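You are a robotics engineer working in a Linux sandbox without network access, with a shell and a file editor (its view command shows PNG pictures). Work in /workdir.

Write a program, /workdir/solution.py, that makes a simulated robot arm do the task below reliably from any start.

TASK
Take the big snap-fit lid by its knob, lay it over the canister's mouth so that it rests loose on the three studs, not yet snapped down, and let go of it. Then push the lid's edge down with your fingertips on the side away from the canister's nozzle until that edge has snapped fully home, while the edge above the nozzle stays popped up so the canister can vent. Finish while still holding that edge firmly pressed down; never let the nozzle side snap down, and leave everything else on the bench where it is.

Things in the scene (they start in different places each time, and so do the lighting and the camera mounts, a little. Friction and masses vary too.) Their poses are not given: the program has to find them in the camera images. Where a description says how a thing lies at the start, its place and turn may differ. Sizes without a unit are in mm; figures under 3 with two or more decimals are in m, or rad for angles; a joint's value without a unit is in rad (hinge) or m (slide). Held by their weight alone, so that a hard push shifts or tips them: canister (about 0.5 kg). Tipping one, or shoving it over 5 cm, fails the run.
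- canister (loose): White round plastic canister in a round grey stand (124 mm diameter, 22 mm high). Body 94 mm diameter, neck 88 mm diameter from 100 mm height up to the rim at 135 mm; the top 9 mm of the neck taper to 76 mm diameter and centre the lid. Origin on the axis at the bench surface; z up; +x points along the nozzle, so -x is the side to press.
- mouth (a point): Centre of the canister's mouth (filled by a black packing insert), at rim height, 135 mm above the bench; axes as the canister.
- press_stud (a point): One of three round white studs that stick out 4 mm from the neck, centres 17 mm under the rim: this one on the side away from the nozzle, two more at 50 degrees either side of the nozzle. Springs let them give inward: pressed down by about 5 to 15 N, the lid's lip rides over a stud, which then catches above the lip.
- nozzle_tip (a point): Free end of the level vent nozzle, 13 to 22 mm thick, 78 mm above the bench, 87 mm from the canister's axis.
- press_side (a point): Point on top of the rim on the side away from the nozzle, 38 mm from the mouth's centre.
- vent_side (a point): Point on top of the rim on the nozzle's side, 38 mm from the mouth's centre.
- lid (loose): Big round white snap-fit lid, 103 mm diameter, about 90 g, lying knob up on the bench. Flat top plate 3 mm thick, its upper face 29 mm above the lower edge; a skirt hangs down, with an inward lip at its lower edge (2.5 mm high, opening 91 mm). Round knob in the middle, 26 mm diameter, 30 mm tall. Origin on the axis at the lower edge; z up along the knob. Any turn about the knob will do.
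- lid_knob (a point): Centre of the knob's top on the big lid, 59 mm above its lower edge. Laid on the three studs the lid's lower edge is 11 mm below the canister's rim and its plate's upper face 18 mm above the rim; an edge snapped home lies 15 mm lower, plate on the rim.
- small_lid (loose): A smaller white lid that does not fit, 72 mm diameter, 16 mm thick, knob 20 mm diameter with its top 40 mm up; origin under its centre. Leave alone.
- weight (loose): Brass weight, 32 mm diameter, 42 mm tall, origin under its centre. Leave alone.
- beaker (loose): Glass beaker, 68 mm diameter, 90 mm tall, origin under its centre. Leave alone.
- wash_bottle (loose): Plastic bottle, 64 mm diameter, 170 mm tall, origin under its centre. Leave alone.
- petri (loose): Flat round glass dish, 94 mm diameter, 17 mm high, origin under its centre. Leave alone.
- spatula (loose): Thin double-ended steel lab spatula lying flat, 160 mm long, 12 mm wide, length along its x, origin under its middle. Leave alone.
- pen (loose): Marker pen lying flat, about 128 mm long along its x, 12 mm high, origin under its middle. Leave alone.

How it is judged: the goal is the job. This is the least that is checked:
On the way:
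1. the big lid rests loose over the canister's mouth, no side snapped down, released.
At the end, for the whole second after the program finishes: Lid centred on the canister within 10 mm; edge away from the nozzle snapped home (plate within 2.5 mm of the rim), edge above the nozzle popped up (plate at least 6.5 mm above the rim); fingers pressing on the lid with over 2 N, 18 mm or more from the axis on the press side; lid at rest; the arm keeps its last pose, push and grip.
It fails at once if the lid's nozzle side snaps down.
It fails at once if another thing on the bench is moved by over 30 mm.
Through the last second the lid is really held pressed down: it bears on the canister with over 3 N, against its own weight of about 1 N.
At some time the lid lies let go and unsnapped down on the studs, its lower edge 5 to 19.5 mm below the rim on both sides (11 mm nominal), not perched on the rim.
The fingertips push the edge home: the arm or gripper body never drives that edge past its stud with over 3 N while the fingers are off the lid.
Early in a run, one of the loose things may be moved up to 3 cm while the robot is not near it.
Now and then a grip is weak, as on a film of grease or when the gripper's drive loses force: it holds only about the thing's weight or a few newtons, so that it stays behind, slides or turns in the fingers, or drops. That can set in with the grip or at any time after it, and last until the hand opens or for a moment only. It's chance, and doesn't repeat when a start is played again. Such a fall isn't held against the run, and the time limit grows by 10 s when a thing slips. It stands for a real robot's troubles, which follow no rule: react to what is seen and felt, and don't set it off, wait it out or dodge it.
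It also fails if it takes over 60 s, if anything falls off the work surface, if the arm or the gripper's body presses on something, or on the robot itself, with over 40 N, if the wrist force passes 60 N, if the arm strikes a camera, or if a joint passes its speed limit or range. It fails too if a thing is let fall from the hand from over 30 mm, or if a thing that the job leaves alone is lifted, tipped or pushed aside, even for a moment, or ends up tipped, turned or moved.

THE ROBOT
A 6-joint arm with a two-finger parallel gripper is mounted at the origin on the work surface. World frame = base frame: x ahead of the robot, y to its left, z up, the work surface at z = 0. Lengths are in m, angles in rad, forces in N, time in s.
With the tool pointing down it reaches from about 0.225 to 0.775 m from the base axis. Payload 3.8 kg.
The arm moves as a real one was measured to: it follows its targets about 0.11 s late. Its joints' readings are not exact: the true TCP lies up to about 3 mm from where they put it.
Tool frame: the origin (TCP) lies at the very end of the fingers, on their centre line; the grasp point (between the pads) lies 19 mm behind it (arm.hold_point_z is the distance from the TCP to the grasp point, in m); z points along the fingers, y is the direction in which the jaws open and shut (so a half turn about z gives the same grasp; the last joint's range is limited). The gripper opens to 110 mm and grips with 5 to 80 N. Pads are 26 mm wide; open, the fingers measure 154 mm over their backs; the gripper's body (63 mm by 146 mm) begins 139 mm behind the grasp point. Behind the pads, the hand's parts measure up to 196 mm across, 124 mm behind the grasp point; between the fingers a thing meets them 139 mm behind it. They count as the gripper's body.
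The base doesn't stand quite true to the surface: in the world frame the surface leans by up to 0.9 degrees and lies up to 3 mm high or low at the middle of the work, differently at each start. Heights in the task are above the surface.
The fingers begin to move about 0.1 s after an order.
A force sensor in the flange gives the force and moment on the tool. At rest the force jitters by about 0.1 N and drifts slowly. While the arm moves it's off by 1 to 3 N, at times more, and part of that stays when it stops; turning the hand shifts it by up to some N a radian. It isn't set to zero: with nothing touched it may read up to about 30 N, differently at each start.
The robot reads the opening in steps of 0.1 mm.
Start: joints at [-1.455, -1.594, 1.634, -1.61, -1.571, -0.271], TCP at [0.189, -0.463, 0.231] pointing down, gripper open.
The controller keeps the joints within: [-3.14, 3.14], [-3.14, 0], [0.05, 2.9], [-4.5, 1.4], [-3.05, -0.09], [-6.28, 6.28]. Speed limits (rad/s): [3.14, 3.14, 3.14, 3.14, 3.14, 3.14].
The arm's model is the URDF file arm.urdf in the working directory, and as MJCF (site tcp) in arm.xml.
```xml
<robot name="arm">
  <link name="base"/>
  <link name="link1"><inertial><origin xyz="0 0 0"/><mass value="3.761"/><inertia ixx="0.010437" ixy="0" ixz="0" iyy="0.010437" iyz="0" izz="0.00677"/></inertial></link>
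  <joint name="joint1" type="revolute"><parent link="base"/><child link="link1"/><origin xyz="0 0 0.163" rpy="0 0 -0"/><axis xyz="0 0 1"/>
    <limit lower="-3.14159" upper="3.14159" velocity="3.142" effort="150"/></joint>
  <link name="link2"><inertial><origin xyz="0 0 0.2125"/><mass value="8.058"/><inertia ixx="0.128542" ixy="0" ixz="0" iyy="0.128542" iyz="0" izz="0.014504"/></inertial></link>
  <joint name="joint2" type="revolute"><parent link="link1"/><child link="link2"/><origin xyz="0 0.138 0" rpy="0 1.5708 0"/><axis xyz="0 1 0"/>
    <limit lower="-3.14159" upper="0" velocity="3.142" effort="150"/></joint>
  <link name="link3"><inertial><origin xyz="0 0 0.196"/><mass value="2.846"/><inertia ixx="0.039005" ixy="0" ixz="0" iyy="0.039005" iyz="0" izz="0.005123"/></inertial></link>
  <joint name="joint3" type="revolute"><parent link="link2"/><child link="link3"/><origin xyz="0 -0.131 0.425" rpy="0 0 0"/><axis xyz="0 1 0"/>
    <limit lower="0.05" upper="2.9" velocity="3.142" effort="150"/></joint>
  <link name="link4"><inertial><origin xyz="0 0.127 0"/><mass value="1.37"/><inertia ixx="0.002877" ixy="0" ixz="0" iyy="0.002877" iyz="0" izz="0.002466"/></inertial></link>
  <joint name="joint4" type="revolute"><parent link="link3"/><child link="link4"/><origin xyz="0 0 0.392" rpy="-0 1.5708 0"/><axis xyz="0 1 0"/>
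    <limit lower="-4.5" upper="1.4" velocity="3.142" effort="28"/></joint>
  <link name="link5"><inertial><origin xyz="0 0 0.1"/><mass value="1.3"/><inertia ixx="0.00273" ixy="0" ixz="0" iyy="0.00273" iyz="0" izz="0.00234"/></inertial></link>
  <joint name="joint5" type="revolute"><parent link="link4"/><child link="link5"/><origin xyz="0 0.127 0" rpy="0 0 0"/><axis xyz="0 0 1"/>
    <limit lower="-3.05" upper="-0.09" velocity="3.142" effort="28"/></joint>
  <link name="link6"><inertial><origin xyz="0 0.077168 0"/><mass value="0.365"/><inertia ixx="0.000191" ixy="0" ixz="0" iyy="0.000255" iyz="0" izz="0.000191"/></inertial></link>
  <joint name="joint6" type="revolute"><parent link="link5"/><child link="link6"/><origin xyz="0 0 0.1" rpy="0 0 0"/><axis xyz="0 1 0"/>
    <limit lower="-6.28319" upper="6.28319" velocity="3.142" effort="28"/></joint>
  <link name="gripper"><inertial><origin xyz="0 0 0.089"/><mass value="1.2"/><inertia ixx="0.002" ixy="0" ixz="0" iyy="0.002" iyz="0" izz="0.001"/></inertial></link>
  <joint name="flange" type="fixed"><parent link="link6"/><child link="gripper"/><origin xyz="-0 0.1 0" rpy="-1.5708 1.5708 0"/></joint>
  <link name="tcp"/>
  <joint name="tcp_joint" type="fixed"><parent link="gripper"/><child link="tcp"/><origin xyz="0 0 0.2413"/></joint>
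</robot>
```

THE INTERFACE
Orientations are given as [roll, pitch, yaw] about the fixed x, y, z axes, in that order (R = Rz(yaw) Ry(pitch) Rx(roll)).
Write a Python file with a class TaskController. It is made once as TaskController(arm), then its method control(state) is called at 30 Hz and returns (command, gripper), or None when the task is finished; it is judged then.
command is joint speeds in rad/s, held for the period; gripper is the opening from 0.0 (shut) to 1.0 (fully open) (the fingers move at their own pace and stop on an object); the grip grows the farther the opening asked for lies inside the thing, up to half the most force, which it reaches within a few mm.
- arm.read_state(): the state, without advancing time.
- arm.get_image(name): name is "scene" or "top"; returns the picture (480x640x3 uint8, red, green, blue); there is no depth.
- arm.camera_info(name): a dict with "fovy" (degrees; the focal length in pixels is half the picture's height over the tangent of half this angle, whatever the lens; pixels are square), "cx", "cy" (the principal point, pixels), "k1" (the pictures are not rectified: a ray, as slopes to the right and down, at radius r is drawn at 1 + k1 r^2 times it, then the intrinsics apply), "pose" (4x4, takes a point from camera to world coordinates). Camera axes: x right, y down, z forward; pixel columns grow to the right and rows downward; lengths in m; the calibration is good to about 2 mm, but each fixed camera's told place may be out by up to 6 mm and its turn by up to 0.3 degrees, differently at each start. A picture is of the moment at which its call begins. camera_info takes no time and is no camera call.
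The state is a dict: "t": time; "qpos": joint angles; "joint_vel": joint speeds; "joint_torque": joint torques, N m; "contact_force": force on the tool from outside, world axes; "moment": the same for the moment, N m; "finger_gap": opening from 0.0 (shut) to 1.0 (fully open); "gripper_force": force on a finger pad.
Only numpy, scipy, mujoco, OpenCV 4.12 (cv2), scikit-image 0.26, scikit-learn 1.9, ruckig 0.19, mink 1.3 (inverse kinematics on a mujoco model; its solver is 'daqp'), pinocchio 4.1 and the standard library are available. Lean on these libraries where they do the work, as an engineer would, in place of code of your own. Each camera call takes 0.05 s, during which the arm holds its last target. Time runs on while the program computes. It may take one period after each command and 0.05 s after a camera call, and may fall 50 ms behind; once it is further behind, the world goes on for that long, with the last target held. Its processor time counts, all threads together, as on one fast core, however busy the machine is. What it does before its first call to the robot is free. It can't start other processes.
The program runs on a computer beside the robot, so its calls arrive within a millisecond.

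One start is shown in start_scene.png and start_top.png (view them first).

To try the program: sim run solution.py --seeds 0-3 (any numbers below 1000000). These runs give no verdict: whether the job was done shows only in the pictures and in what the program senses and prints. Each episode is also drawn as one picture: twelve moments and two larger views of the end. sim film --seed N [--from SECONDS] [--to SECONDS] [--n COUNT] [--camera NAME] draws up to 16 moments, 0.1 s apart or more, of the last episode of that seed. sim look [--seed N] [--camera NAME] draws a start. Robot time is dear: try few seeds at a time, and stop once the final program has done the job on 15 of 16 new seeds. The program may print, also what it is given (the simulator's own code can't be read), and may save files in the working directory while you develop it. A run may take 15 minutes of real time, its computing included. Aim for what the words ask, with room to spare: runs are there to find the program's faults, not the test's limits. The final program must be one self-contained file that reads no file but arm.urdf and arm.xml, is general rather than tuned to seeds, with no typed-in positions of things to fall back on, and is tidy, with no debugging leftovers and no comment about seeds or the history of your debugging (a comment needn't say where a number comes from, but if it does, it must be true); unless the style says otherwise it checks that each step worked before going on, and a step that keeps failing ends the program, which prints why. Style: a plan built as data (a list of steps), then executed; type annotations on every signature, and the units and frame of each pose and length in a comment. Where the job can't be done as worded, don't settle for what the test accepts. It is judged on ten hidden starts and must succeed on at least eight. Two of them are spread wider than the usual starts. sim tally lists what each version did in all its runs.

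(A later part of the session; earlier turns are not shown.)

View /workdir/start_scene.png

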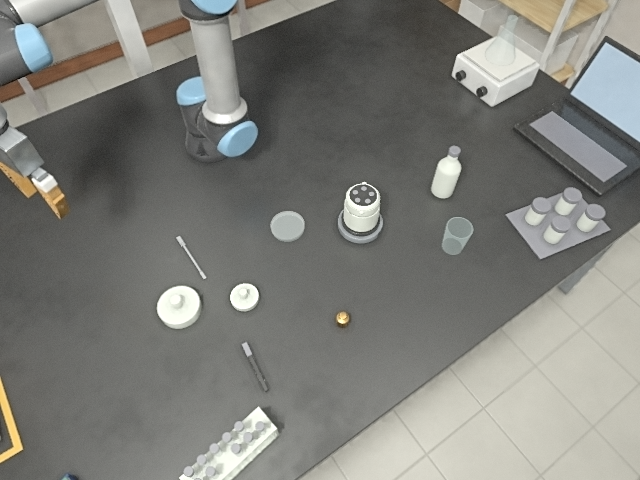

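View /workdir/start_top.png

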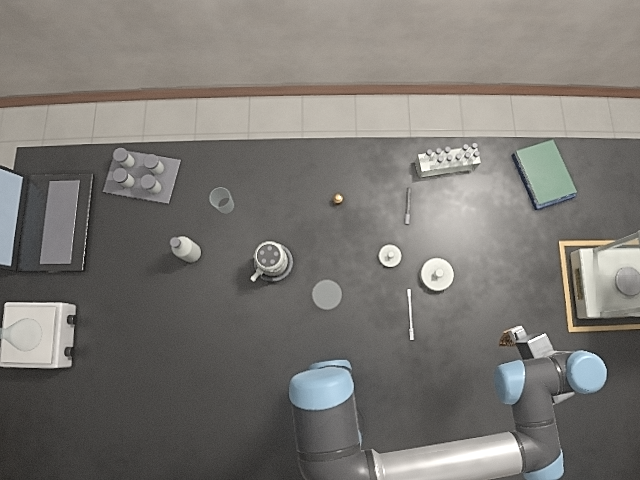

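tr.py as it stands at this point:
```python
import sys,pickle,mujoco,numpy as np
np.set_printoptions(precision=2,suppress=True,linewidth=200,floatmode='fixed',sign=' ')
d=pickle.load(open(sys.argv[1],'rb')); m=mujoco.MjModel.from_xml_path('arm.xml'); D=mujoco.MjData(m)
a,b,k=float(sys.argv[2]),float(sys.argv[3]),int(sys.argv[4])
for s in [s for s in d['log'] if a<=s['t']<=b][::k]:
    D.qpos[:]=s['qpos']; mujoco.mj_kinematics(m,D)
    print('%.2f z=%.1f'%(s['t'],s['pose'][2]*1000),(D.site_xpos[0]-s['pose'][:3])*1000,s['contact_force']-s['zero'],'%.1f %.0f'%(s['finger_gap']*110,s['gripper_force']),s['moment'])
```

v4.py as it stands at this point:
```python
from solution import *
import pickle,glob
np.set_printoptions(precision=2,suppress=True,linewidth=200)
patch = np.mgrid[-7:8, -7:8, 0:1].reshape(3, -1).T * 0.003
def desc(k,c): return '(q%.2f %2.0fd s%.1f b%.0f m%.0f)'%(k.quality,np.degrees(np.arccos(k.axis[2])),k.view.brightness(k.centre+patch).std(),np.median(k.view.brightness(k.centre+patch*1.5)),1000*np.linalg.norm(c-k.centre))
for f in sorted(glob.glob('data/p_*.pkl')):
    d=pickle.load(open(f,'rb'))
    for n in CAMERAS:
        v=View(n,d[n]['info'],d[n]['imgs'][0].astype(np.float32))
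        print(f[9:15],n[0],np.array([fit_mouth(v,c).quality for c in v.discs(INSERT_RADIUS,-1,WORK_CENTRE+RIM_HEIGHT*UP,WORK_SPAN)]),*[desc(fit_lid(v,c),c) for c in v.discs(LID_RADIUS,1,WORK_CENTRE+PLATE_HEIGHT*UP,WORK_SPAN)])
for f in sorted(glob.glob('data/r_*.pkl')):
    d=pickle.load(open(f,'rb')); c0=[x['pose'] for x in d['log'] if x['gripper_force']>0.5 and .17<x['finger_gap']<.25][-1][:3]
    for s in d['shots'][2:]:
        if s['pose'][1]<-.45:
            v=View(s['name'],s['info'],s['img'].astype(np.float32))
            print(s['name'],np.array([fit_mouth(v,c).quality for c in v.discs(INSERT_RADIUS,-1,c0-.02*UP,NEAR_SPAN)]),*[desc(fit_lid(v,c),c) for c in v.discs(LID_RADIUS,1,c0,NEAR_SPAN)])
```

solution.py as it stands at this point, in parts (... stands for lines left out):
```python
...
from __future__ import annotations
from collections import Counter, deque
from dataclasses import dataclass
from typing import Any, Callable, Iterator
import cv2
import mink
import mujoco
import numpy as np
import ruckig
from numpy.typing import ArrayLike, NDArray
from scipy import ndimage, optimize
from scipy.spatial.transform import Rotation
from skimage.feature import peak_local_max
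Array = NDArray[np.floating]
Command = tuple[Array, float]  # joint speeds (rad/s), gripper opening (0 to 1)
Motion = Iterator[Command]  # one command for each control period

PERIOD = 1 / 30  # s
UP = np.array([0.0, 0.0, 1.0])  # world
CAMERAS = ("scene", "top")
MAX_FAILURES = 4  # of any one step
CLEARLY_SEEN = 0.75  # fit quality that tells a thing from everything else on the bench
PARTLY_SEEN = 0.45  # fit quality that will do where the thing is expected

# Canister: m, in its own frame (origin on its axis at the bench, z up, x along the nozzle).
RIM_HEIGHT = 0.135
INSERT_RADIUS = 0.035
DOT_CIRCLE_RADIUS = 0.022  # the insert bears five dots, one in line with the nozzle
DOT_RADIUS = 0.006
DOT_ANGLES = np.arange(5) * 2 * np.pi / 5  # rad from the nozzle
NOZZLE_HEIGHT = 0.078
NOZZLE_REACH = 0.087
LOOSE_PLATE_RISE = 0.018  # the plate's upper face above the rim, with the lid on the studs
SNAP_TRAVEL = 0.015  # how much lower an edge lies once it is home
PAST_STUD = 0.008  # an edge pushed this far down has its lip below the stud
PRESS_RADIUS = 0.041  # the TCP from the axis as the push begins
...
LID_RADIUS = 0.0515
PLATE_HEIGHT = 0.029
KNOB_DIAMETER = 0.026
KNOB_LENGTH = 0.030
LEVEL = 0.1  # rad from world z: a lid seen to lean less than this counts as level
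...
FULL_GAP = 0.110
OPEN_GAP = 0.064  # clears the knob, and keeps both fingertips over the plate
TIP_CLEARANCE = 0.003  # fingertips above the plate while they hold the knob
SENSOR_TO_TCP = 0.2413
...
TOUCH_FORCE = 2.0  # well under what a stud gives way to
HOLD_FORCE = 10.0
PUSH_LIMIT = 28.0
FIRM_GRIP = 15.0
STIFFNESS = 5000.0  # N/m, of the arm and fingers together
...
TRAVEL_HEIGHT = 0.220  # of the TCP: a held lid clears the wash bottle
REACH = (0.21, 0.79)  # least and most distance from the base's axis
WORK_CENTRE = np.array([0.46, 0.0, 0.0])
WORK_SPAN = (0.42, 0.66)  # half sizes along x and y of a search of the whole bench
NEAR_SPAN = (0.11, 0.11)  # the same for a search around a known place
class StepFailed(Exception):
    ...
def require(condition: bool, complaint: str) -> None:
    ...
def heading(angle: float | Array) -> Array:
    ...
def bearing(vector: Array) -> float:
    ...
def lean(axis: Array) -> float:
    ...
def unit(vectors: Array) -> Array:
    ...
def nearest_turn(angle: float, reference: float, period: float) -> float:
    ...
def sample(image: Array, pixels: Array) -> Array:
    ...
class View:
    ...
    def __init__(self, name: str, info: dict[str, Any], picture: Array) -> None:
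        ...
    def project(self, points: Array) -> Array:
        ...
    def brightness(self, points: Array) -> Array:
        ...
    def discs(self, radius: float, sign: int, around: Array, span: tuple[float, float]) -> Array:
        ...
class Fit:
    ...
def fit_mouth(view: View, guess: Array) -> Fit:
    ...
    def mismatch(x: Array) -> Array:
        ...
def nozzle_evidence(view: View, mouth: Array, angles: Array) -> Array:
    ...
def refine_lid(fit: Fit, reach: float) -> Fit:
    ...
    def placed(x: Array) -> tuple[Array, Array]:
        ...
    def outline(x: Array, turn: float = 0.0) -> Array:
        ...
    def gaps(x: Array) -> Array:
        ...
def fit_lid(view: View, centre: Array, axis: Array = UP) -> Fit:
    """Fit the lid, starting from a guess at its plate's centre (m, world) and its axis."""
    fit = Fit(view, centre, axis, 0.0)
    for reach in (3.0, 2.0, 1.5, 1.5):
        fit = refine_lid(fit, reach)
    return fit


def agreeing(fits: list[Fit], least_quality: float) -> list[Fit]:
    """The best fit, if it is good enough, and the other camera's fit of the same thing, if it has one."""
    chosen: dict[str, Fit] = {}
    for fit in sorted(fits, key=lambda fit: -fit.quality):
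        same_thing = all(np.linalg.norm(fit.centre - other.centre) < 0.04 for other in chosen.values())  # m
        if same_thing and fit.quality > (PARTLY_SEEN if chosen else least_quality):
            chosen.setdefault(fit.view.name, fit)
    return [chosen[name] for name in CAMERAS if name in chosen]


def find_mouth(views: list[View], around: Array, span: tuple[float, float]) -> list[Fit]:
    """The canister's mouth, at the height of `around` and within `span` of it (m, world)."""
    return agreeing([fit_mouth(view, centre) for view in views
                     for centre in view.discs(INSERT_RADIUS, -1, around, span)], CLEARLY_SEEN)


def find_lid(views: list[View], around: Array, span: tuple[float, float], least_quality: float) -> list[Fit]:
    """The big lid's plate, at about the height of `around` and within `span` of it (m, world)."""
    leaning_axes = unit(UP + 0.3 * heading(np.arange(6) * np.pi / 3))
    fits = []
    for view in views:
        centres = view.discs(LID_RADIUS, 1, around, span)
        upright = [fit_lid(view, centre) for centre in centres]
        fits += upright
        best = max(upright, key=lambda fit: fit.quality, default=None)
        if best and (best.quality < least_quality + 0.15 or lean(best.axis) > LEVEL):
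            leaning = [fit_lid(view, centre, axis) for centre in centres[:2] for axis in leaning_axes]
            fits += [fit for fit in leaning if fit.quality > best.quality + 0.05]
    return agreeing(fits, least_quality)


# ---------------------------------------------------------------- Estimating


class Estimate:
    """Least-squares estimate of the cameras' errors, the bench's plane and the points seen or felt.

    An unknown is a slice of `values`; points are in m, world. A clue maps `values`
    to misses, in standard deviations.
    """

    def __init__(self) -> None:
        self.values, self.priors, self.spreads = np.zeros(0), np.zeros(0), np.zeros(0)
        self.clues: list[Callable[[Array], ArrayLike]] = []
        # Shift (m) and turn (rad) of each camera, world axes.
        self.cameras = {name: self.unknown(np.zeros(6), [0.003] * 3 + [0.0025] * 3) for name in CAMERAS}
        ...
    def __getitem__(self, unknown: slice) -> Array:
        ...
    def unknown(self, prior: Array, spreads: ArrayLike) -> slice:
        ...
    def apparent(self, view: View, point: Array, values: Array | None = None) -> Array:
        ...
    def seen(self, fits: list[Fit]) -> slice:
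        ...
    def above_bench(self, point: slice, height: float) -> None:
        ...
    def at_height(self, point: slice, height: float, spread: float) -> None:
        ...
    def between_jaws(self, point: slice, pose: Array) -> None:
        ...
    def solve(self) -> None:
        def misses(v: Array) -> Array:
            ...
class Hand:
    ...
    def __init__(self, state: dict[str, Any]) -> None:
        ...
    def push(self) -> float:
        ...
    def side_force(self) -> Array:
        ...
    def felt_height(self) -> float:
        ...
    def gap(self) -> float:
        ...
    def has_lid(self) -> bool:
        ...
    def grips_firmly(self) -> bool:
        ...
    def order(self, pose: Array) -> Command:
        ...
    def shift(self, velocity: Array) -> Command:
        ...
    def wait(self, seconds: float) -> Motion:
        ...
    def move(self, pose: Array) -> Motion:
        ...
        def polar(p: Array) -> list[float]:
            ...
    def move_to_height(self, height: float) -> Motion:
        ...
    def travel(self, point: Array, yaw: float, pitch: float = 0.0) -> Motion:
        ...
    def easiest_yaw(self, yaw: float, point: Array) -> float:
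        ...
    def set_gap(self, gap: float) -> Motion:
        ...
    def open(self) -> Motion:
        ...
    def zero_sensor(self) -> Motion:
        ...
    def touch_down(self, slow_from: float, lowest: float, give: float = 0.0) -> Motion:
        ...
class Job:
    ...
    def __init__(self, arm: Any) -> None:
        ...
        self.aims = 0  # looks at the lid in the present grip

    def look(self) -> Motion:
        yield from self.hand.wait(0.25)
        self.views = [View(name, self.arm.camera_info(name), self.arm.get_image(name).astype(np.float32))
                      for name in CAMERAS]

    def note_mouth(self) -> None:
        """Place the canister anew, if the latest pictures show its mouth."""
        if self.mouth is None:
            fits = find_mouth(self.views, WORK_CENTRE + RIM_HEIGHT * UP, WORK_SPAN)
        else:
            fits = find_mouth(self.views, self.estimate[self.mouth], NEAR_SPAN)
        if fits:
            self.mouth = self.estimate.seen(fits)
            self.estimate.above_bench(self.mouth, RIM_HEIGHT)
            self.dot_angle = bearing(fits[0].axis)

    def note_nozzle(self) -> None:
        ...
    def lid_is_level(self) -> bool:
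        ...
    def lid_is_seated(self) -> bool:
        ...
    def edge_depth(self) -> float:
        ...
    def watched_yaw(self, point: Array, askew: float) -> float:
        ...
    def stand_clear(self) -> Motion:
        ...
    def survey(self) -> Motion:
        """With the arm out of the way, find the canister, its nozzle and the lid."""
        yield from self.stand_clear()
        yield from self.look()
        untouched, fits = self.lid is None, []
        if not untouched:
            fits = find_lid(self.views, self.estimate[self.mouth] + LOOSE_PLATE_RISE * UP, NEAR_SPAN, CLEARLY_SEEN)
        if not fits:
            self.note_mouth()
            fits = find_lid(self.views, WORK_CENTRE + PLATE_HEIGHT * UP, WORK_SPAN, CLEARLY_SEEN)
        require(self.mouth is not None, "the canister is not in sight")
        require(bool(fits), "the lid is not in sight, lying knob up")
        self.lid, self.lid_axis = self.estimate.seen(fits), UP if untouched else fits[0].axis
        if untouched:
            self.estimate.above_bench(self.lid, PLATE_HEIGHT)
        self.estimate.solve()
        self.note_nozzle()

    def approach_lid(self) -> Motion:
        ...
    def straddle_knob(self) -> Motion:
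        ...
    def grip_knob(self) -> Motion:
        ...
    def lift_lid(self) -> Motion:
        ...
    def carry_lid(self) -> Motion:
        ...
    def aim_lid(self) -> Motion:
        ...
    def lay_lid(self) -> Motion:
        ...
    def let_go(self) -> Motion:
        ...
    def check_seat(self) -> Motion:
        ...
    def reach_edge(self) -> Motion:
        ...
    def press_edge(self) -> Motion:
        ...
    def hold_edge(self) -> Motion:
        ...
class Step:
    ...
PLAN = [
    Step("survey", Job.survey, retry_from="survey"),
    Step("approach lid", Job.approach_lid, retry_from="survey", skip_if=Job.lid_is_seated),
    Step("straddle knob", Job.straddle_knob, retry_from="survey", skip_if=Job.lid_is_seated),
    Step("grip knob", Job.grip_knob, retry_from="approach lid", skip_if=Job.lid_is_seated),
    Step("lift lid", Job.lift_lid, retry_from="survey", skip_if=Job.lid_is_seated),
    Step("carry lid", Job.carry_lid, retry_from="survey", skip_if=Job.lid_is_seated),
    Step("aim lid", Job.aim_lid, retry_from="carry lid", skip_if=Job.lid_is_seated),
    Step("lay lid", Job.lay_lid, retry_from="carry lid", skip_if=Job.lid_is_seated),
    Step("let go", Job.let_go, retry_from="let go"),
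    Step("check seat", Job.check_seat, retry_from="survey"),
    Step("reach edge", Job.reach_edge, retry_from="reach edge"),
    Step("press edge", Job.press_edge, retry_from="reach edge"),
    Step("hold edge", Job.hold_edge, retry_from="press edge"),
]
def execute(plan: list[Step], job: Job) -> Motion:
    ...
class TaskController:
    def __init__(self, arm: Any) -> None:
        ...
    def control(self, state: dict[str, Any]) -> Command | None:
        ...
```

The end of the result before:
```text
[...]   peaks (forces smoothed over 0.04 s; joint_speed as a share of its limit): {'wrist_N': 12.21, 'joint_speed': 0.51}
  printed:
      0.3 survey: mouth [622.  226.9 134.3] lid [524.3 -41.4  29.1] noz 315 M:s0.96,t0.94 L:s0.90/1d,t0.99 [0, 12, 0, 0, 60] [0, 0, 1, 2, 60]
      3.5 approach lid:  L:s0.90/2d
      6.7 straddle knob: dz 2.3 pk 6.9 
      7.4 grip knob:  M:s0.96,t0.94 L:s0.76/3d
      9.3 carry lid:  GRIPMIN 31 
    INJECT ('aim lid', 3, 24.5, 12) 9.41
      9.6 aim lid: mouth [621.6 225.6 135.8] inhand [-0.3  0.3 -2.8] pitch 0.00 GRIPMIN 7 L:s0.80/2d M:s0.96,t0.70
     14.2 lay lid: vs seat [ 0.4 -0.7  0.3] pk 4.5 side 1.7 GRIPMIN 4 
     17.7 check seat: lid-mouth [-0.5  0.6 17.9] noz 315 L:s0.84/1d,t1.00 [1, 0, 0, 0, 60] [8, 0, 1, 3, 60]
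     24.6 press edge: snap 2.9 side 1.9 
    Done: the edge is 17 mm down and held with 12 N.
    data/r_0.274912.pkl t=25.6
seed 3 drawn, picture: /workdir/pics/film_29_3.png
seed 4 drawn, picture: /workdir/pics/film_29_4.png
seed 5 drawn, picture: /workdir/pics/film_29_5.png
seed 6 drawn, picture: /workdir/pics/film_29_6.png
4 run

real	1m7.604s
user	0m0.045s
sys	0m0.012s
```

```bash
cd /workdir; python3 tr.py data/r_0.236159.pkl 7.5 11.8 4 | cut -c1-90; echo; python3 tr.py data/r_0.274912.pkl 8.3 10.5 2| cut -c1-90
sed -i "s/^_F = .*/_F = {'0.224241': ('carry lid', 16, 28, 12), '0.236159': ('carry lid', 3, 26.3, 2), '0.232312': ('lay lid', 34, 28, 12), '0.274912': ('aim lid', 3, 28, 12)}/" fault.py; cat solution.py devtail.py fault.py > devf.py; time sim run devf.py --seeds 3-6
```

```text
7.53 z=181.8 [  0.37  -0.26 -33.38] [ 0.48 -0.20 -0.46] 22.8 40 [-0.07  0.11 -0.02]
7.66 z=209.4 [  0.47  -0.32 -21.42] [ 0.43  1.10  0.62] 22.8 40 [-0.06  0.11 -0.03]
7.79 z=219.5 [ 0.33 -0.23 -7.84] [ 0.94  0.06  0.25] 22.8 40 [-0.06  0.11 -0.02]
7.92 z=220.0 [ 0.14 -0.10 -0.75] [ 0.24  0.58 -0.87] 22.8 40 [-0.05  0.11 -0.02]
8.06 z=213.9 [ 0.07 -0.05  5.08] [ 0.40  0.41 -0.54] 22.8 40 [-0.05  0.11 -0.02]
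8.19 z=191.1 [ 0.25 -0.17 17.90] [ 0.12 -0.33  0.69] 22.8 40 [-0.05  0.10 -0.01]
8.32 z=151.8 [ 0.44 -0.30 30.57] [-0.02  0.81  0.59] 22.8 40 [-0.06  0.11 -0.02]
8.46 z=108.6 [ 0.40 -0.27 33.06] [-1.12  0.57 -0.60] 22.8 40 [-0.07  0.12 -0.02]
8.59 z=78.5 [ 0.01 -0.01 23.02] [-0.48 -0.59 -2.90] 22.8 40 [-0.07  0.11 -0.02]
8.72 z=66.0 [-0.29  0.20  9.49] [-0.04  0.31 -2.26] 22.8 40 [-0.08  0.10 -0.03]
8.86 z=65.1 [-0.27  0.18  0.97] [-0.15 -0.48 -1.64] 22.8 40 [-0.08  0.11 -0.03]
8.99 z=65.1 [-0.11  0.08 -0.09] [-0.10 -0.07 -0.70] 22.8 40 [-0.08  0.10 -0.04]
9.12 z=65.1 [-0.07  0.05 -0.11] [ 0.12 -0.31 -0.56] 22.8 40 [-0.08  0.11 -0.03]
9.26 z=65.1 [-0.06  0.04 -0.11] [-0.06 -0.13 -0.30] 22.8 40 [-0.09  0.11 -0.03]
9.39 z=62.4 [-0.01  0.01  1.78] [ 0.14  0.08  0.22] 22.8 40 [-0.07  0.11 -0.04]
9.53 z=59.7 [-0.05  0.04  1.97] [ 0.26  0.02  0.06] 22.8 40 [-0.07  0.10 -0.03]
9.66 z=57.1 [-0.06  0.04  1.98] [ 0.61  0.12  0.08] 22.8 40 [-0.07  0.10 -0.03]
9.79 z=54.4 [-0.06  0.04  1.97] [ 0.36 -0.11 -0.30] 22.8 40 [-0.08  0.10 -0.03]
9.93 z=51.7 [-0.06  0.04  1.97] [ 0.17  0.48 -0.15] 22.8 40 [-0.07  0.11 -0.02]
10.06 z=49.1 [-0.06  0.04  1.98] [-0.20  0.56 -0.63] 22.8 40 [-0.06  0.11 -0.03]
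10.19 z=46.4 [-0.06  0.04  1.98] [-0.25  0.69 -0.23] 22.8 40 [-0.06  0.10 -0.01]
10.32 z=43.7 [-0.06  0.04  1.97] [-0.14  0.20 -0.57] 22.8 40 [-0.07  0.11 -0.02]
10.46 z=41.1 [-0.06  0.04  1.97] [-0.44  0.28 -0.23] 22.8 40 [-0.07  0.11 -0.02]
10.59 z=38.4 [-0.07  0.05  1.97] [-0.38  0.35 -0.36] 22.8 40 [-0.06  0.11 -0.03]
10.72 z=36.9 [-0.09  0.06  0.98] [-0.54  0.24 -0.80] 22.8 40 [-0.06  0.12 -0.03]
10.86 z=35.9 [-0.08  0.05  0.73] [-0.12  0.45 -0.39] 22.8 40 [-0.07  0.12 -0.02]
10.99 z=34.8 [-0.07  0.05  0.73] [-0.16  0.96 -0.27] 22.8 40 [-0.07  0.11 -0.02]
11.12 z=34.3 [ 0.16 -0.10  0.68] [-1.45  1.42  7.42] 22.8 40 [ 0.20  0.58 -0.03]
11.26 z=34.3 [ 0.27 -0.18  0.67] [-1.69  1.68  8.25] 22.8 40 [ 0.21  0.62 -0.03]
11.39 z=34.3 [ 0.27 -0.18  0.66] [-1.76  1.76  7.84] 22.8 40 [ 0.23  0.63 -0.02]
11.53 z=34.3 [ 0.01 -0.01  0.06] [-0.08  0.61  0.39] 56.3 0 [-0.07  0.11 -0.02]
11.66 z=34.3 [ 0.00 -0.00  0.01] [ 0.03  0.72  0.66] 63.6 0 [-0.06  0.10 -0.03]
11.79 z=35.6 [-0.02  0.01 -1.27] [-0.11  0.50  0.47] 64.0 0 [-0.07  0.09 -0.02]

8.31 z=218.4 [  0.45  -0.14 -11.41] [ 0.31 -0.56 -0.02] 22.8 40 [ 0.18  0.10  0.20]
8.38 z=219.9 [ 0.36 -0.11 -5.31] [-0.07 -0.17  0.20] 22.8 40 [ 0.17  0.09  0.19]
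8.44 z=220.0 [ 0.24 -0.08 -1.71] [ 0.33  0.29 -0.35] 22.8 40 [ 0.17  0.08  0.20]
8.51 z=220.0 [-0.32 -0.38 -0.50] [ 0.03 -0.07 -1.19] 22.8 40 [ 0.16  0.11  0.21]
8.57 z=220.0 [-2.60 -2.61 -0.18] [-0.37 -0.18 -1.22] 22.8 40 [ 0.09  0.18  0.19]
8.64 z=220.0 [-4.77 -7.92 -0.09] [-0.64 -1.28 -0.98] 22.8 40 [-0.05  0.19  0.19]
8.71 z=220.0 [ -5.66 -15.14  -0.12] [-0.24 -2.02  0.45] 22.8 40 [-0.14  0.12  0.18]
8.78 z=220.0 [ -5.66 -21.46  -0.11] [-0.30 -2.00  0.03] 22.8 40 [-0.11  0.10  0.19]
8.84 z=220.0 [ -5.12 -25.02  -0.12] [-0.67 -1.36 -0.67] 22.8 40 [ 0.01  0.08  0.21]
8.91 z=220.0 [ -4.34 -26.40  -0.12] [-2.27 -0.70 -1.17] 22.8 40 [ 0.11  0.12  0.24]
8.97 z=220.0 [ -3.51 -26.96  -0.11] [-2.37 -0.10 -1.42] 22.8 40 [ 0.16  0.13  0.27]
9.04 z=220.0 [ -2.72 -26.50  -0.11] [-2.70 -0.76 -0.71] 21.4 37 [ 0.20  0.16  0.30]
9.11 z=220.0 [ -2.38 -23.42  -0.11] [-4.57  0.25 -1.79] 21.8 31 [ 0.26  0.19  0.31]
9.18 z=220.0 [ -2.78 -17.28  -0.08] [-4.60 -0.53 -1.04] 21.8 31 [ 0.39  0.25  0.33]
9.24 z=220.0 [-3.04 -9.92 -0.06] [-5.03 -0.97 -1.55] 21.8 31 [ 0.45  0.26  0.33]
9.31 z=220.0 [-1.72 -4.00 -0.03] [-4.48 -0.35 -0.77] 21.8 31 [ 0.40  0.20  0.34]
9.38 z=220.0 [-0.61 -1.14 -0.09] [-4.31 -1.58 -1.20] 21.8 31 [ 0.25  0.20  0.33]
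9.44 z=220.0 [-0.24 -0.26 -0.14] [-4.88 -1.90 -1.40] 21.8 31 [ 0.17  0.23  0.32]
9.51 z=220.0 [-0.12 -0.04 -0.14] [-5.22 -2.28 -1.40] 21.8 31 [ 0.13  0.25  0.32]
9.57 z=220.0 [-0.08  0.00 -0.13] [-5.24 -2.22 -1.11] 24.1 7 [ 0.13  0.25  0.32]
9.97 z=220.0 [-0.10 -0.06 -0.11] [-5.25 -2.13 -1.01] 24.6 4 [ 0.13  0.26  0.32]
10.03 z=220.0 [-1.08 -1.51 -0.11] [-5.14 -2.43 -1.29] 24.6 4 [ 0.07  0.29  0.32]
10.10 z=220.0 [-4.17 -6.32 -0.08] [-6.32 -2.78 -0.74] 24.6 4 [-0.06  0.40  0.34]
10.17 z=220.0 [ -8.59 -14.38  -0.06] [-6.45 -3.57 -0.77] 24.6 4 [-0.20  0.46  0.33]
10.23 z=220.0 [-13.26 -22.87   0.10] [-6.41 -4.06 -1.10] 24.6 4 [-0.24  0.47  0.33]
10.30 z=220.0 [-16.90 -29.06   0.24] [-5.98 -3.80 -1.26] 21.2 40 [-0.14  0.42  0.33]
10.37 z=220.0 [-18.05 -32.38   0.34] [-6.79 -2.33 -2.02] 21.2 40 [-0.03  0.34  0.33]
10.43 z=220.0 [-16.19 -33.25   0.33] [-5.33 -2.05 -1.98] 21.2 40 [ 0.09  0.18  0.34]
10.50 z=220.0 [-12.09 -30.05   0.19] [-4.66 -0.21 -0.88] 21.2 40 [ 0.25  0.07  0.35]
seed 3: ran (32.94 s, 0.88 s of it while the program computed)
  peaks (forces smoothed over 0.04 s; joint_speed as a share of its limit): {'wrist_N': 15.32, 'joint_speed': 0.36}
  printed:
      0.3 survey: mouth [531.2 207.3 135.1] lid [ 471.9 -275.6   28.3] noz 30 M:s0.95,t0.95 L:s0.98/0d,t1.00 [60, 16, 9, 0, 3] [60, 0, 1, 4, 0]
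      3.0 approach lid:  L:s0.90/0d
      6.9 straddle knob: dz -4.0 pk 6.8 
      7.7 grip knob:  M:s0.95,t0.95 L:s0.73/2d
    INJECT ('carry lid', 16, 28, 12) 9.25
      9.8 carry lid:  GRIPMIN 0 
    Step 'carry lid' failed at 9.8 s: the lid slipped out of the fingers.
     12.5 survey: mouth [532.6 205.2 132.1] lid [532.2 213.1 111.2] noz 30 L:s0.48/17d,t0.76 [60, 8, 12, 0, 4] [60, 1, 2, 2, 0]
     17.9 straddle knob: dz 21.6 pk 14.9 
    Step 'grip knob' failed at 18.3 s: the fingers missed the knob.
     22.3 straddle knob: dz 21.7 pk 15.3 
    Step 'grip knob' failed at 22.8 s: the fingers missed the knob.
     26.7 straddle knob: dz 21.6 pk 15.1 
    Step 'grip knob' failed at 27.2 s: the fingers missed the knob.
     31.2 straddle knob: dz 21.6 pk 14.7 
    Step 'grip knob' failed at 31.6 s: the fingers missed the knob.
    Giving up: step 'grip knob' has failed 4 times.
    data/r_0.224241.pkl t=31.6
seed 4: ran (26.37 s, 0.55 s of it while the program computed)
  peaks (forces smoothed over 0.04 s; joint_speed as a share of its limit): {'wrist_N': 12.91, 'joint_speed': 0.36}
  printed:
      0.3 survey: mouth [560.7 138.6 136.3] lid [ 595.8 -263.1   28.7] noz 212 M:s0.95,t0.93 L:s1.00/2d,t0.99 [2, 1, 28, 60, 1] [0, 0, 0, 60, 1]
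      3.1 approach lid:  L:s0.95/2d
      6.1 straddle knob: dz 3.4 pk 5.7 
      6.9 grip knob:  M:s0.94,t0.93 L:s0.83/3d
    INJECT ('carry lid', 3, 26.3, 2) 7.96
      8.9 carry lid:  GRIPMIN 1 
      9.2 aim lid: mouth [563.4 137.  137.6] inhand [ 2.1  0.8 -2.8] pitch 0.00 L:s0.75/1d M:s0.95,t0.93
     13.9 lay lid: vs seat [ 0.1  0.2 -1. ] pk 4.9 side 1.5 
     17.2 check seat: lid-mouth [ 0.3 -0.  18.5] noz 212 L:s0.86/1d,t0.99 [2, 1, 0, 60, 1] [1, 0, 0, 60, 0]
     24.0 press edge: snap 4.9 side 3.0 
    Done: the edge is 16 mm down and held with 13 N.
    data/r_0.236159.pkl t=25.0
seed 5: ran (24.77 s, 0.72 s of it while the program computed)
  peaks (forces smoothed over 0.04 s; joint_speed as a share of its limit): {'wrist_N': 14.04, 'joint_speed': 0.35}
  printed:
      0.3 survey: mouth [496.8 166.6 136.6] lid [ 503.9 -161.3   27.7] noz 284 M:s0.96,t0.95 L:s0.96/1d,t1.00 [9, 0, 34, 1, 60] [0, 0, 0, 2, 60]
      3.2 approach lid:  L:s1.00/1d
      6.9 straddle knob: dz -2.4 pk 6.9 
      7.6 grip knob:  M:s0.96,t0.95 L:s0.73/4d
      9.9 aim lid: mouth [496.4 166.9 135.3] inhand [-1.  -0.1 -3. ] pitch 0.00 L:s0.73/2d M:s0.96,t0.95
    INJECT ('lay lid', 34, 28, 12) 11.22
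     11.8 lay lid:  GRIPMIN 0 
    Step 'lay lid' failed at 11.8 s: the lid slipped out of the fingers.
    Step 'carry lid' failed at 11.8 s: the lid slipped out of the fingers.
     15.2 survey: mouth [496.4 166.8 135.3] lid [495.4 169.4 152.7] noz 284 L:s0.79/3d,t0.99 [10, 0, 9, 1, 60] [1, 0, 0, 3, 60]
     15.7 check seat: lid-mouth [-1.   2.6 17.3] noz 284 L:s0.78/3d,t0.99 [9, 0, 9, 1, 60] [0, 0, 0, 3, 60]
     22.4 press edge: snap 1.5 side 2.4 
    Done: the edge is 15 mm down and held with 14 N.
    data/r_0.232312.pkl t=23.4
seed 6: ran (40.46 s, 1.64 s of it while the program computed)
  peaks (forces smoothed over 0.04 s; joint_speed as a share of its limit): {'wrist_N': 14.38, 'joint_speed': 0.62}
  printed:
      0.3 survey: mouth [622.  226.9 134.3] lid [524.3 -41.4  29.1] noz 315 M:s0.96,t0.94 L:s0.90/1d,t0.99 [0, 12, 0, 0, 60] [0, 0, 1, 2, 60]
      3.4 approach lid:  L:s0.87/1d
      6.5 straddle knob: dz 2.4 pk 7.2 
      7.3 grip knob:  M:s0.96,t0.94 L:s0.77/3d
    INJECT ('aim lid', 3, 28, 12) 9.31
    The lid hangs 15 mm low in the fingers; allowing for it.
      9.5 aim lid: mouth [621.3 225.7 136. ] inhand [  0.3   0.  -17.9] pitch 0.00 GRIPMIN 0 L:s0.70/2d M:s0.96,t0.70
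     10.2 lay lid:  GRIPMIN 0 
    Step 'lay lid' failed at 10.2 s: the lid slipped out of the fingers.
    Step 'carry lid' failed at 10.2 s: the lid slipped out of the fingers.
     12.9 survey: mouth [621.3 225.5 136. ] lid [552.  131.6  31.6] noz 315 L: M:s0.96,t0.94 L:s0.99/2d,t1.00 [0, 13, 0, 0, 60] [0, 0, 1, 3, 60]
     16.6 approach lid:  L:s0.97/1d
     20.2 straddle knob: dz -0.1 pk 8.0 
     21.1 grip knob:  M:s0.94,t0.55 L:s0.79/4d
     23.4 aim lid: mouth [621.8 225.1 135.9] inhand [-0.  -0.4 -3. ] pitch 0.00 L:s0.80/2d M:s0.96,t0.95
     27.9 lay lid: vs seat [ 0.3 -0.6  0.2] pk 2.9 side 2.3 
     31.3 check seat: lid-mouth [-0.5  0.  17.6] noz 315 L:s0.86/1d,t1.00 [0, 0, 0, 0, 60] [10, 0, 1, 2, 60]
     38.1 press edge: snap 3.2 side 3.0 
    Done: the edge is 15 mm down and held with 14 N.
    data/r_0.274912.pkl t=39.1
seed 3 drawn, picture: /workdir/pics/film_33_3.png
seed 4 drawn, picture: /workdir/pics/film_33_4.png
seed 5 drawn, picture: /workdir/pics/film_33_5.png
seed 6 drawn, picture: /workdir/pics/film_33_6.png
4 run

real	1m5.513s
user	0m0.038s
sys	0m0.012s
```

```bash
cd /workdir; sim film --seed 3 --from 9.4 --to 11 --n 12 --camera scene
```

View /workdir/pics/film_33_3.png

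```text
picture: /workdir/pics/part_0_3.png
```

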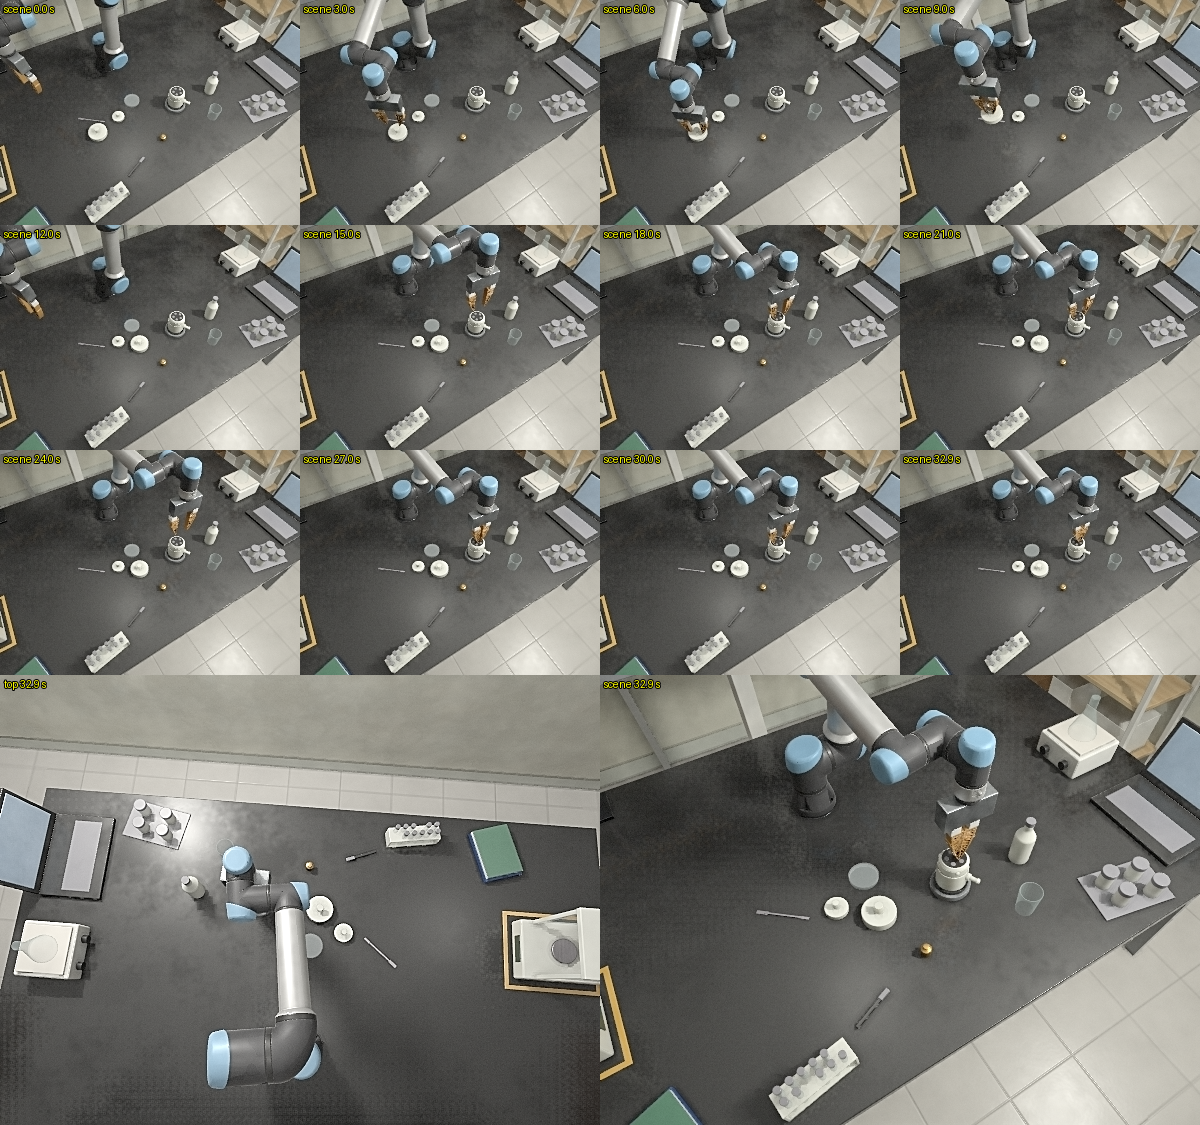

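```bash
cd /workdir; cat edlib.py - > ed.py <<'E'
between('        untouched, fits = self.lid is None, []','        self.lid, self.lid_axis =','''        uncovered, untouched, fits = self.note_mouth(), self.lid is None, []
        require(self.mouth is not None, "the canister is not in sight")
        if not uncovered:
            fits = find_lid(self.views, self.estimate[self.mouth] + LOOSE_PLATE_RISE * UP, NEAR_SPAN, CLEARLY_SEEN)
        fits = fits or find_lid(self.views, WORK_CENTRE + PLATE_HEIGHT * UP, WORK_SPAN, CLEARLY_SEEN)
        require(len(fits) == 2 or any(fit.quality > UNMISTAKABLE for fit in fits), "the lid is not in sight")
''')
rep('''    def note_mouth(self) -> None:
        """Place the canister anew, if the latest pictures show its mouth."""''','''    def note_mouth(self) -> bool:
        """Place the canister anew from the latest pictures; say whether they show its mouth."""''')
rep('            self.dot_angle = bearing(fits[0].axis)\n','            self.dot_angle = bearing(fits[0].axis)\n        return bool(fits)\n')
between('CLEARLY_SEEN = ','\n# Canister:','''
# Qualities of a fit, 0 to 1.
UNMISTAKABLE = 0.9  # needs no second camera
CLEARLY_SEEN = 0.75  # will do in a search
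PARTLY_SEEN = 0.45  # will do where the thing is expected
''')
rep('(PARTLY_SEEN if chosen else least_quality)','least_quality * (0.8 if chosen else 1.0)')
rep('centres[:2]','centres[:3]')
open('solution.py','w').write(s)
E
python3 ed.py; cat > v5.py <<'E'
from solution import *
import pickle,glob,time
np.set_printoptions(precision=1,suppress=True,linewidth=200)
rng=np.random.default_rng(0)
def draw(img,v,c,ax):
    Z=4; big=cv2.resize(img,None,fx=Z,fy=Z,interpolation=cv2.INTER_NEAREST)
    a=heading(np.linspace(0,6.283,90)); a=unit(a-np.outer(a@ax,ax))
    P=lambda r,h:((v.project(c+r*a+h*ax)+.5)*Z-.5).round().astype(np.int32)
    for pts,g in((np.r_[P(.0515,0),P(.0515,-.029)],175),(P(.0515,0),230),(np.r_[P(.013,0),P(.013,.03)],180),(P(.013,.03),235)):
        cv2.fillConvexPoly(big,cv2.convexHull(pts),(g,g,g))
    return cv2.resize(big,(640,480),interpolation=cv2.INTER_AREA)
W=WORK_CENTRE+PLATE_HEIGHT*UP
for f in sorted(glob.glob('data/p_*.pkl')):
    d=pickle.load(open(f,'rb')); mk=lambda ims:[View(n,d[n]['info'],im.astype(np.float32)) for n,im in zip(CAMERAS,ims)]
    ims=[d[n]['imgs'][0] for n in CAMERAS]; vs=mk(ims); L=find_lid(vs,W,WORK_SPAN,CLEARLY_SEEN)
    for i,k in enumerate(L):
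        m=np.zeros((480,640),np.uint8); cv2.circle(m,tuple(k.view.project(k.centre-.012*UP).astype(int).tolist()),(33,24)[i],1,-1); ims[i]=cv2.inpaint(ims[i],m,3,cv2.INPAINT_TELEA)
    none=find_lid(mk(ims),W,WORK_SPAN,0.5)
    th=rng.uniform(5,30); ax=unit(UP+np.tan(np.radians(th))*heading(rng.uniform(0,6.28))); c=L[0].centre+UP*.05*np.sin(np.radians(th))
    t=time.process_time()
    R=find_lid(mk([draw(im,v,c,ax) for im,v in zip(ims,vs)]),W,WORK_SPAN,CLEARLY_SEEN)
    print('absent:',[(k.view.name,round(k.quality,2)) for k in none],'| tilt %.0f'%th,[(k.view.name,round(k.quality,2),'axis err %.0f'%np.degrees(np.arccos(k.axis@ax)),k.view.project(k.centre)-k.view.project(c)) for k in R],'%.1f'%(time.process_time()-t))
E
OMP_NUM_THREADS=1 python3 v5.py
```

```text
absent: [('scene', 0.64), ('top', 0.71)] | tilt 21 [('scene', 0.89, 'axis err 2', array([-0.1,  0.2])), ('top', 0.99, 'axis err 11', array([ 0.3, -0.9]))] 0.8
absent: [('scene', 0.65), ('top', 0.64)] | tilt 6 [('scene', 1.0, 'axis err 2', array([-0.1,  0.1])), ('top', 1.0, 'axis err 6', array([0. , 0.3]))] 0.5
absent: [('scene', 0.57), ('top', 0.72)] | tilt 25 [('scene', 0.93, 'axis err 15', array([ 0.2, -1.3])), ('top', 0.97, 'axis err 3', array([-0.1,  0.1]))] 1.3
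absent: [('scene', 0.59), ('top', 0.69)] | tilt 20 [('scene', 0.9, 'axis err 3', array([0.1, 0.2])), ('top', 0.92, 'axis err 8', array([-0.4,  0.5]))] 1.1
absent: [('scene', 0.63), ('top', 0.64)] | tilt 19 [('scene', 0.97, 'axis err 6', array([-1. , -0.4])), ('top', 0.97, 'axis err 3', array([-0.,  0.]))] 0.8
absent: [('scene', 0.89)] | tilt 25 [('scene', 0.88, 'axis err 10', array([-0.3, -1. ])), ('top', 0.81, 'axis err 25', array([0.2, 2.6]))] 0.7
absent: [('top', 0.73)] | tilt 26 [('scene', 0.96, 'axis err 17', array([-0.9, -1.3])), ('top', 0.99, 'axis err 39', array([1.9, 2.6]))] 0.9
absent: [('scene', 0.59), ('top', 0.8)] | tilt 23 [('scene', 0.82, 'axis err 3', array([-0. ,  0.1])), ('top', 0.92, 'axis err 8', array([0.6, 0.3]))] 0.7
absent: [('top', 0.75)] | tilt 27 [('scene', 0.84, 'axis err 2', array([0. , 0.1])), ('top', 0.79, 'axis err 12', array([-0.5, -0.8]))] 0.7
absent: [('scene', 0.41), ('top', 0.73)] | tilt 12 [('scene', 0.99, 'axis err 2', array([0. , 0.1])), ('top', 1.0, 'axis err 12', array([ 0.6, -0.9]))] 0.5
absent: [('scene', 0.77)] | tilt 6 [('scene', 1.0, 'axis err 1', array([0., 0.])), ('top', 0.99, 'axis err 6', array([0.3, 0.2]))] 0.5
absent: [('top', 0.72)] | tilt 22 [('scene', 0.91, 'axis err 2', array([0. , 0.2])), ('top', 0.93, 'axis err 6', array([-0.2, -0.4]))] 1.1
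absent: [('scene', 0.41), ('top', 0.78)] | tilt 20 [('scene', 0.96, 'axis err 2', array([0.1, 0.1])), ('top', 0.96, 'axis err 20', array([ 0.7, -1.1]))] 0.5
absent: [('scene', 0.88)] | tilt 30 [('scene', 0.82, 'axis err 21', array([-0.8, -1.8])), ('top', 0.79, 'axis err 24', array([-0.5,  2.7]))] 0.7
absent: [('top', 0.65)] | tilt 22 [('scene', 0.84, 'axis err 2', array([0.2, 0.1])), ('top', 0.97, 'axis err 38', array([-2.5, -1.6]))] 0.6
absent: [('scene', 0.42), ('top', 0.7)] | tilt 22 [('scene', 0.94, 'axis err 2', array([-0. ,  0.1])), ('top', 0.93, 'axis err 29', array([ 2.1, -0.6]))] 0.8
```

```bash
cd /workdir; cat edlib.py - > ed.py <<'E'
between('def find_lid(','# ---------------------------------------------------------------- Estimating','''def find_lid(views: list[View], around: Array, span: tuple[float, float], least_quality: float) -> list[Fit]:
    """The big lid's plate, at about the height of `around` and within `span` of it (m, world).

    The first view is the slanting one, which decides how the lid leans.
    """
    def fits_from(view: View, centres: Array, axes: ArrayLike) -> list[Fit]:
        return [fit for centre in centres for axis in axes if looks_like_lid(fit := fit_lid(view, centre, axis))]

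    def best_of(fits: list[Fit]) -> Fit:
        return max(fits, key=lambda fit: fit.quality, default=Fit(views[0], around, UP, 0.0))

    centres = views[0].discs(LID_RADIUS, 1, around, span)
    fits = fits_from(views[0], centres, [UP])
    best = best_of(fits)
    if best.quality < least_quality + 0.15 or lean(best.axis) > LEVEL:
        leaning = fits_from(views[0], centres[:3], unit(UP + 0.35 * heading(np.arange(6) * np.pi / 3)))
        to_beat = best.quality + (0.05 if lean(best.axis) < LEVEL else 0.0)
        fits += [fit for fit in leaning if fit.quality > to_beat]
    for view in views[1:]:
        axis = best_of(fits).axis if best_of(fits).quality > least_quality else UP
        fits += fits_from(view, view.discs(LID_RADIUS, 1, around, span), [axis if lean(axis) > LEVEL else UP])
    return agreeing(fits, least_quality)


''')
rep('def agreeing(','''def looks_like_lid(fit: Fit) -> bool:
    """Whether the disc has a knob's light and shade, unlike the dish, and is white within, unlike the mouth."""
    ways = heading(np.linspace(0, 2 * np.pi, 36, endpoint=False))
    ways = unit(ways - np.outer(ways @ fit.axis, fit.axis))
    rings = fit.view.brightness(fit.centre + np.linspace(0.1, 0.85, 16)[:, None, None] * LID_RADIUS * ways)
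    middle, inner, outer = rings[:7], rings[:10], rings[-3:]  # grey levels
    return middle.std() > 4 and np.percentile(inner, 70) > 0.8 * np.median(outer)


def agreeing(''')
open('solution.py','w').write(s)
E
python3 ed.py; sed -i "s/(k.view.name,round(k.quality,2)) for k in none/(k.view.name,round(k.quality,2),(k.centre[:2]*1000).round(),round(np.degrees(lean(k.axis)))) for k in none/" v5.py; OMP_NUM_THREADS=1 python3 v5.py
cat > v6.py <<'E'
from solution import *
import solution,pickle,glob
def st(fit):
    ways = heading(np.linspace(0, 2 * np.pi, 36, endpoint=False))
    rings = fit.view.brightness(fit.centre + np.linspace(0.1, 0.85, 16)[:, None, None] * LID_RADIUS * ways)
    return '%.2f/%.0f/%.2f'%(fit.quality,rings[:7].std(),np.percentile(rings[:10],70)/np.median(rings[-3:]))
solution.looks_like_lid=lambda f:True
for f in sorted(glob.glob('data/r_*.pkl')):
    d=pickle.load(open(f,'rb')); o=[]
    for s in d['shots']:
        if s['name']=='scene' and .18<s['st']['finger_gap']<.25:
            o+=[st(k) for k in find_lid([View(s['name'],s['info'],s['img'].astype(np.float32))],s['pose'][:3],NEAR_SPAN,.45)]
    print(f,o)
E
python3 v6.py
```

```text
absent: [('scene', 0.64, array([585., 139.]), 11)] | tilt 21 [('scene', 0.92, 'axis err 2', array([-0.1,  0.2])), ('top', 1.0, 'axis err 2', array([-0. , -0.3]))] 1.0
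absent: [('scene', 0.67, array([600., 165.]), 12), ('top', 0.59, array([604., 147.]), 12)] | tilt 6 [('scene', 1.0, 'axis err 2', array([-0.1,  0.1])), ('top', 1.0, 'axis err 1', array([ 0.1, -0.3]))] 0.9
absent: [('scene', 0.59, array([525., 220.]), 15)] | tilt 25 [('scene', 0.93, 'axis err 15', array([ 0.2, -1.3])), ('top', 0.98, 'axis err 3', array([-0.1,  0.1]))] 0.6
absent: [('scene', 0.68, array([440., 258.]), 14), ('top', 0.68, array([449., 235.]), 14)] | tilt 20 [('scene', 0.92, 'axis err 3', array([0.1, 0.1])), ('top', 0.98, 'axis err 3', array([-0., -0.]))] 0.6
absent: [('scene', 0.63, array([421., 305.]), 12), ('top', 0.6, array([440., 301.]), 12)] | tilt 19 [('scene', 0.97, 'axis err 15', array([ 0.6, -0.7])), ('top', 0.86, 'axis err 17', array([-1.3,  1.1]))] 0.5
absent: [('scene', 0.89, array([454., 234.]), 23)] | tilt 25 [('top', 0.81, 'axis err 25', array([0.2, 2.6]))] 0.6
absent: [('scene', 0.68, array([437., 210.]), 14)] | tilt 26 [('scene', 0.96, 'axis err 17', array([-0.9, -1.3])), ('top', 0.85, 'axis err 25', array([1. , 2.2]))] 0.5
absent: [('scene', 0.69, array([546., 148.]), 9)] | tilt 23 [('scene', 0.8, 'axis err 3', array([-0. ,  0.1])), ('top', 0.99, 'axis err 5', array([0.2, 0.3]))] 0.5
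absent: [('scene', 0.73, array([510., 134.]), 27)] | tilt 27 [('scene', 0.84, 'axis err 2', array([0. , 0.1])), ('top', 0.92, 'axis err 5', array([-0.1, -0.3]))] 0.5
absent: [('scene', 0.63, array([568., 291.]), 3)] | tilt 12 [('scene', 0.99, 'axis err 2', array([0. , 0.1])), ('top', 0.99, 'axis err 2', array([ 0.3, -0.2]))] 0.8
absent: [('scene', 0.76, array([430., 276.]), 24)] | tilt 6 [('scene', 1.0, 'axis err 1', array([0., 0.])), ('top', 1.0, 'axis err 1', array([ 0.1, -0.3]))] 0.7
absent: [('top', 0.6, array([463., 250.]), 0)] | tilt 22 [('scene', 0.91, 'axis err 2', array([-0.1,  0.2])), ('top', 0.94, 'axis err 4', array([-0. , -0.1]))] 0.7
absent: [('scene', 0.63, array([480., 244.]), 10)] | tilt 20 [('scene', 0.95, 'axis err 2', array([-0. ,  0.1])), ('top', 0.99, 'axis err 2', array([-0.2, -0.1]))] 0.6
absent: [('scene', 0.92, array([516., 166.]), 23)] | tilt 30 [('scene', 0.9, 'axis err 20', array([ 0.7, -1.7])), ('top', 0.75, 'axis err 24', array([-1.3,  2.5]))] 0.7
absent: [('top', 0.56, array([555., 117.]), 0)] | tilt 22 [('scene', 0.85, 'axis err 2', array([0.2, 0.1])), ('top', 0.98, 'axis err 3', array([-0.1, -0.2]))] 0.4
absent: [('scene', 0.62, array([580., 275.]), 14)] | tilt 22 [('scene', 0.94, 'axis err 2', array([-0. ,  0.1])), ('top', 0.85, 'axis err 2', array([-0.1, -0.1]))] 0.7
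data/r_0.208421.pkl ['0.73/34/0.90', '0.70/43/0.95']
data/r_0.224241.pkl ['0.71/39/0.68']
data/r_0.229444.pkl ['0.76/38/0.86', '0.77/49/0.85', '0.60/51/0.82']
data/r_0.232312.pkl ['0.70/48/0.88', '0.73/48/0.72']
data/r_0.236159.pkl ['0.83/40/0.90', '0.74/30/0.85']
data/r_0.239836.pkl ['0.79/40/0.87', '0.78/34/0.82', '0.74/44/0.87']
data/r_0.240435.pkl ['0.79/34/0.87', '0.76/45/0.75']
data/r_0.261641.pkl ['0.74/45/0.89', '0.71/46/0.79']
data/r_0.274912.pkl ['0.76/30/0.85', '0.66/46/0.94', '0.78/32/0.82', '0.79/40/0.79']
```

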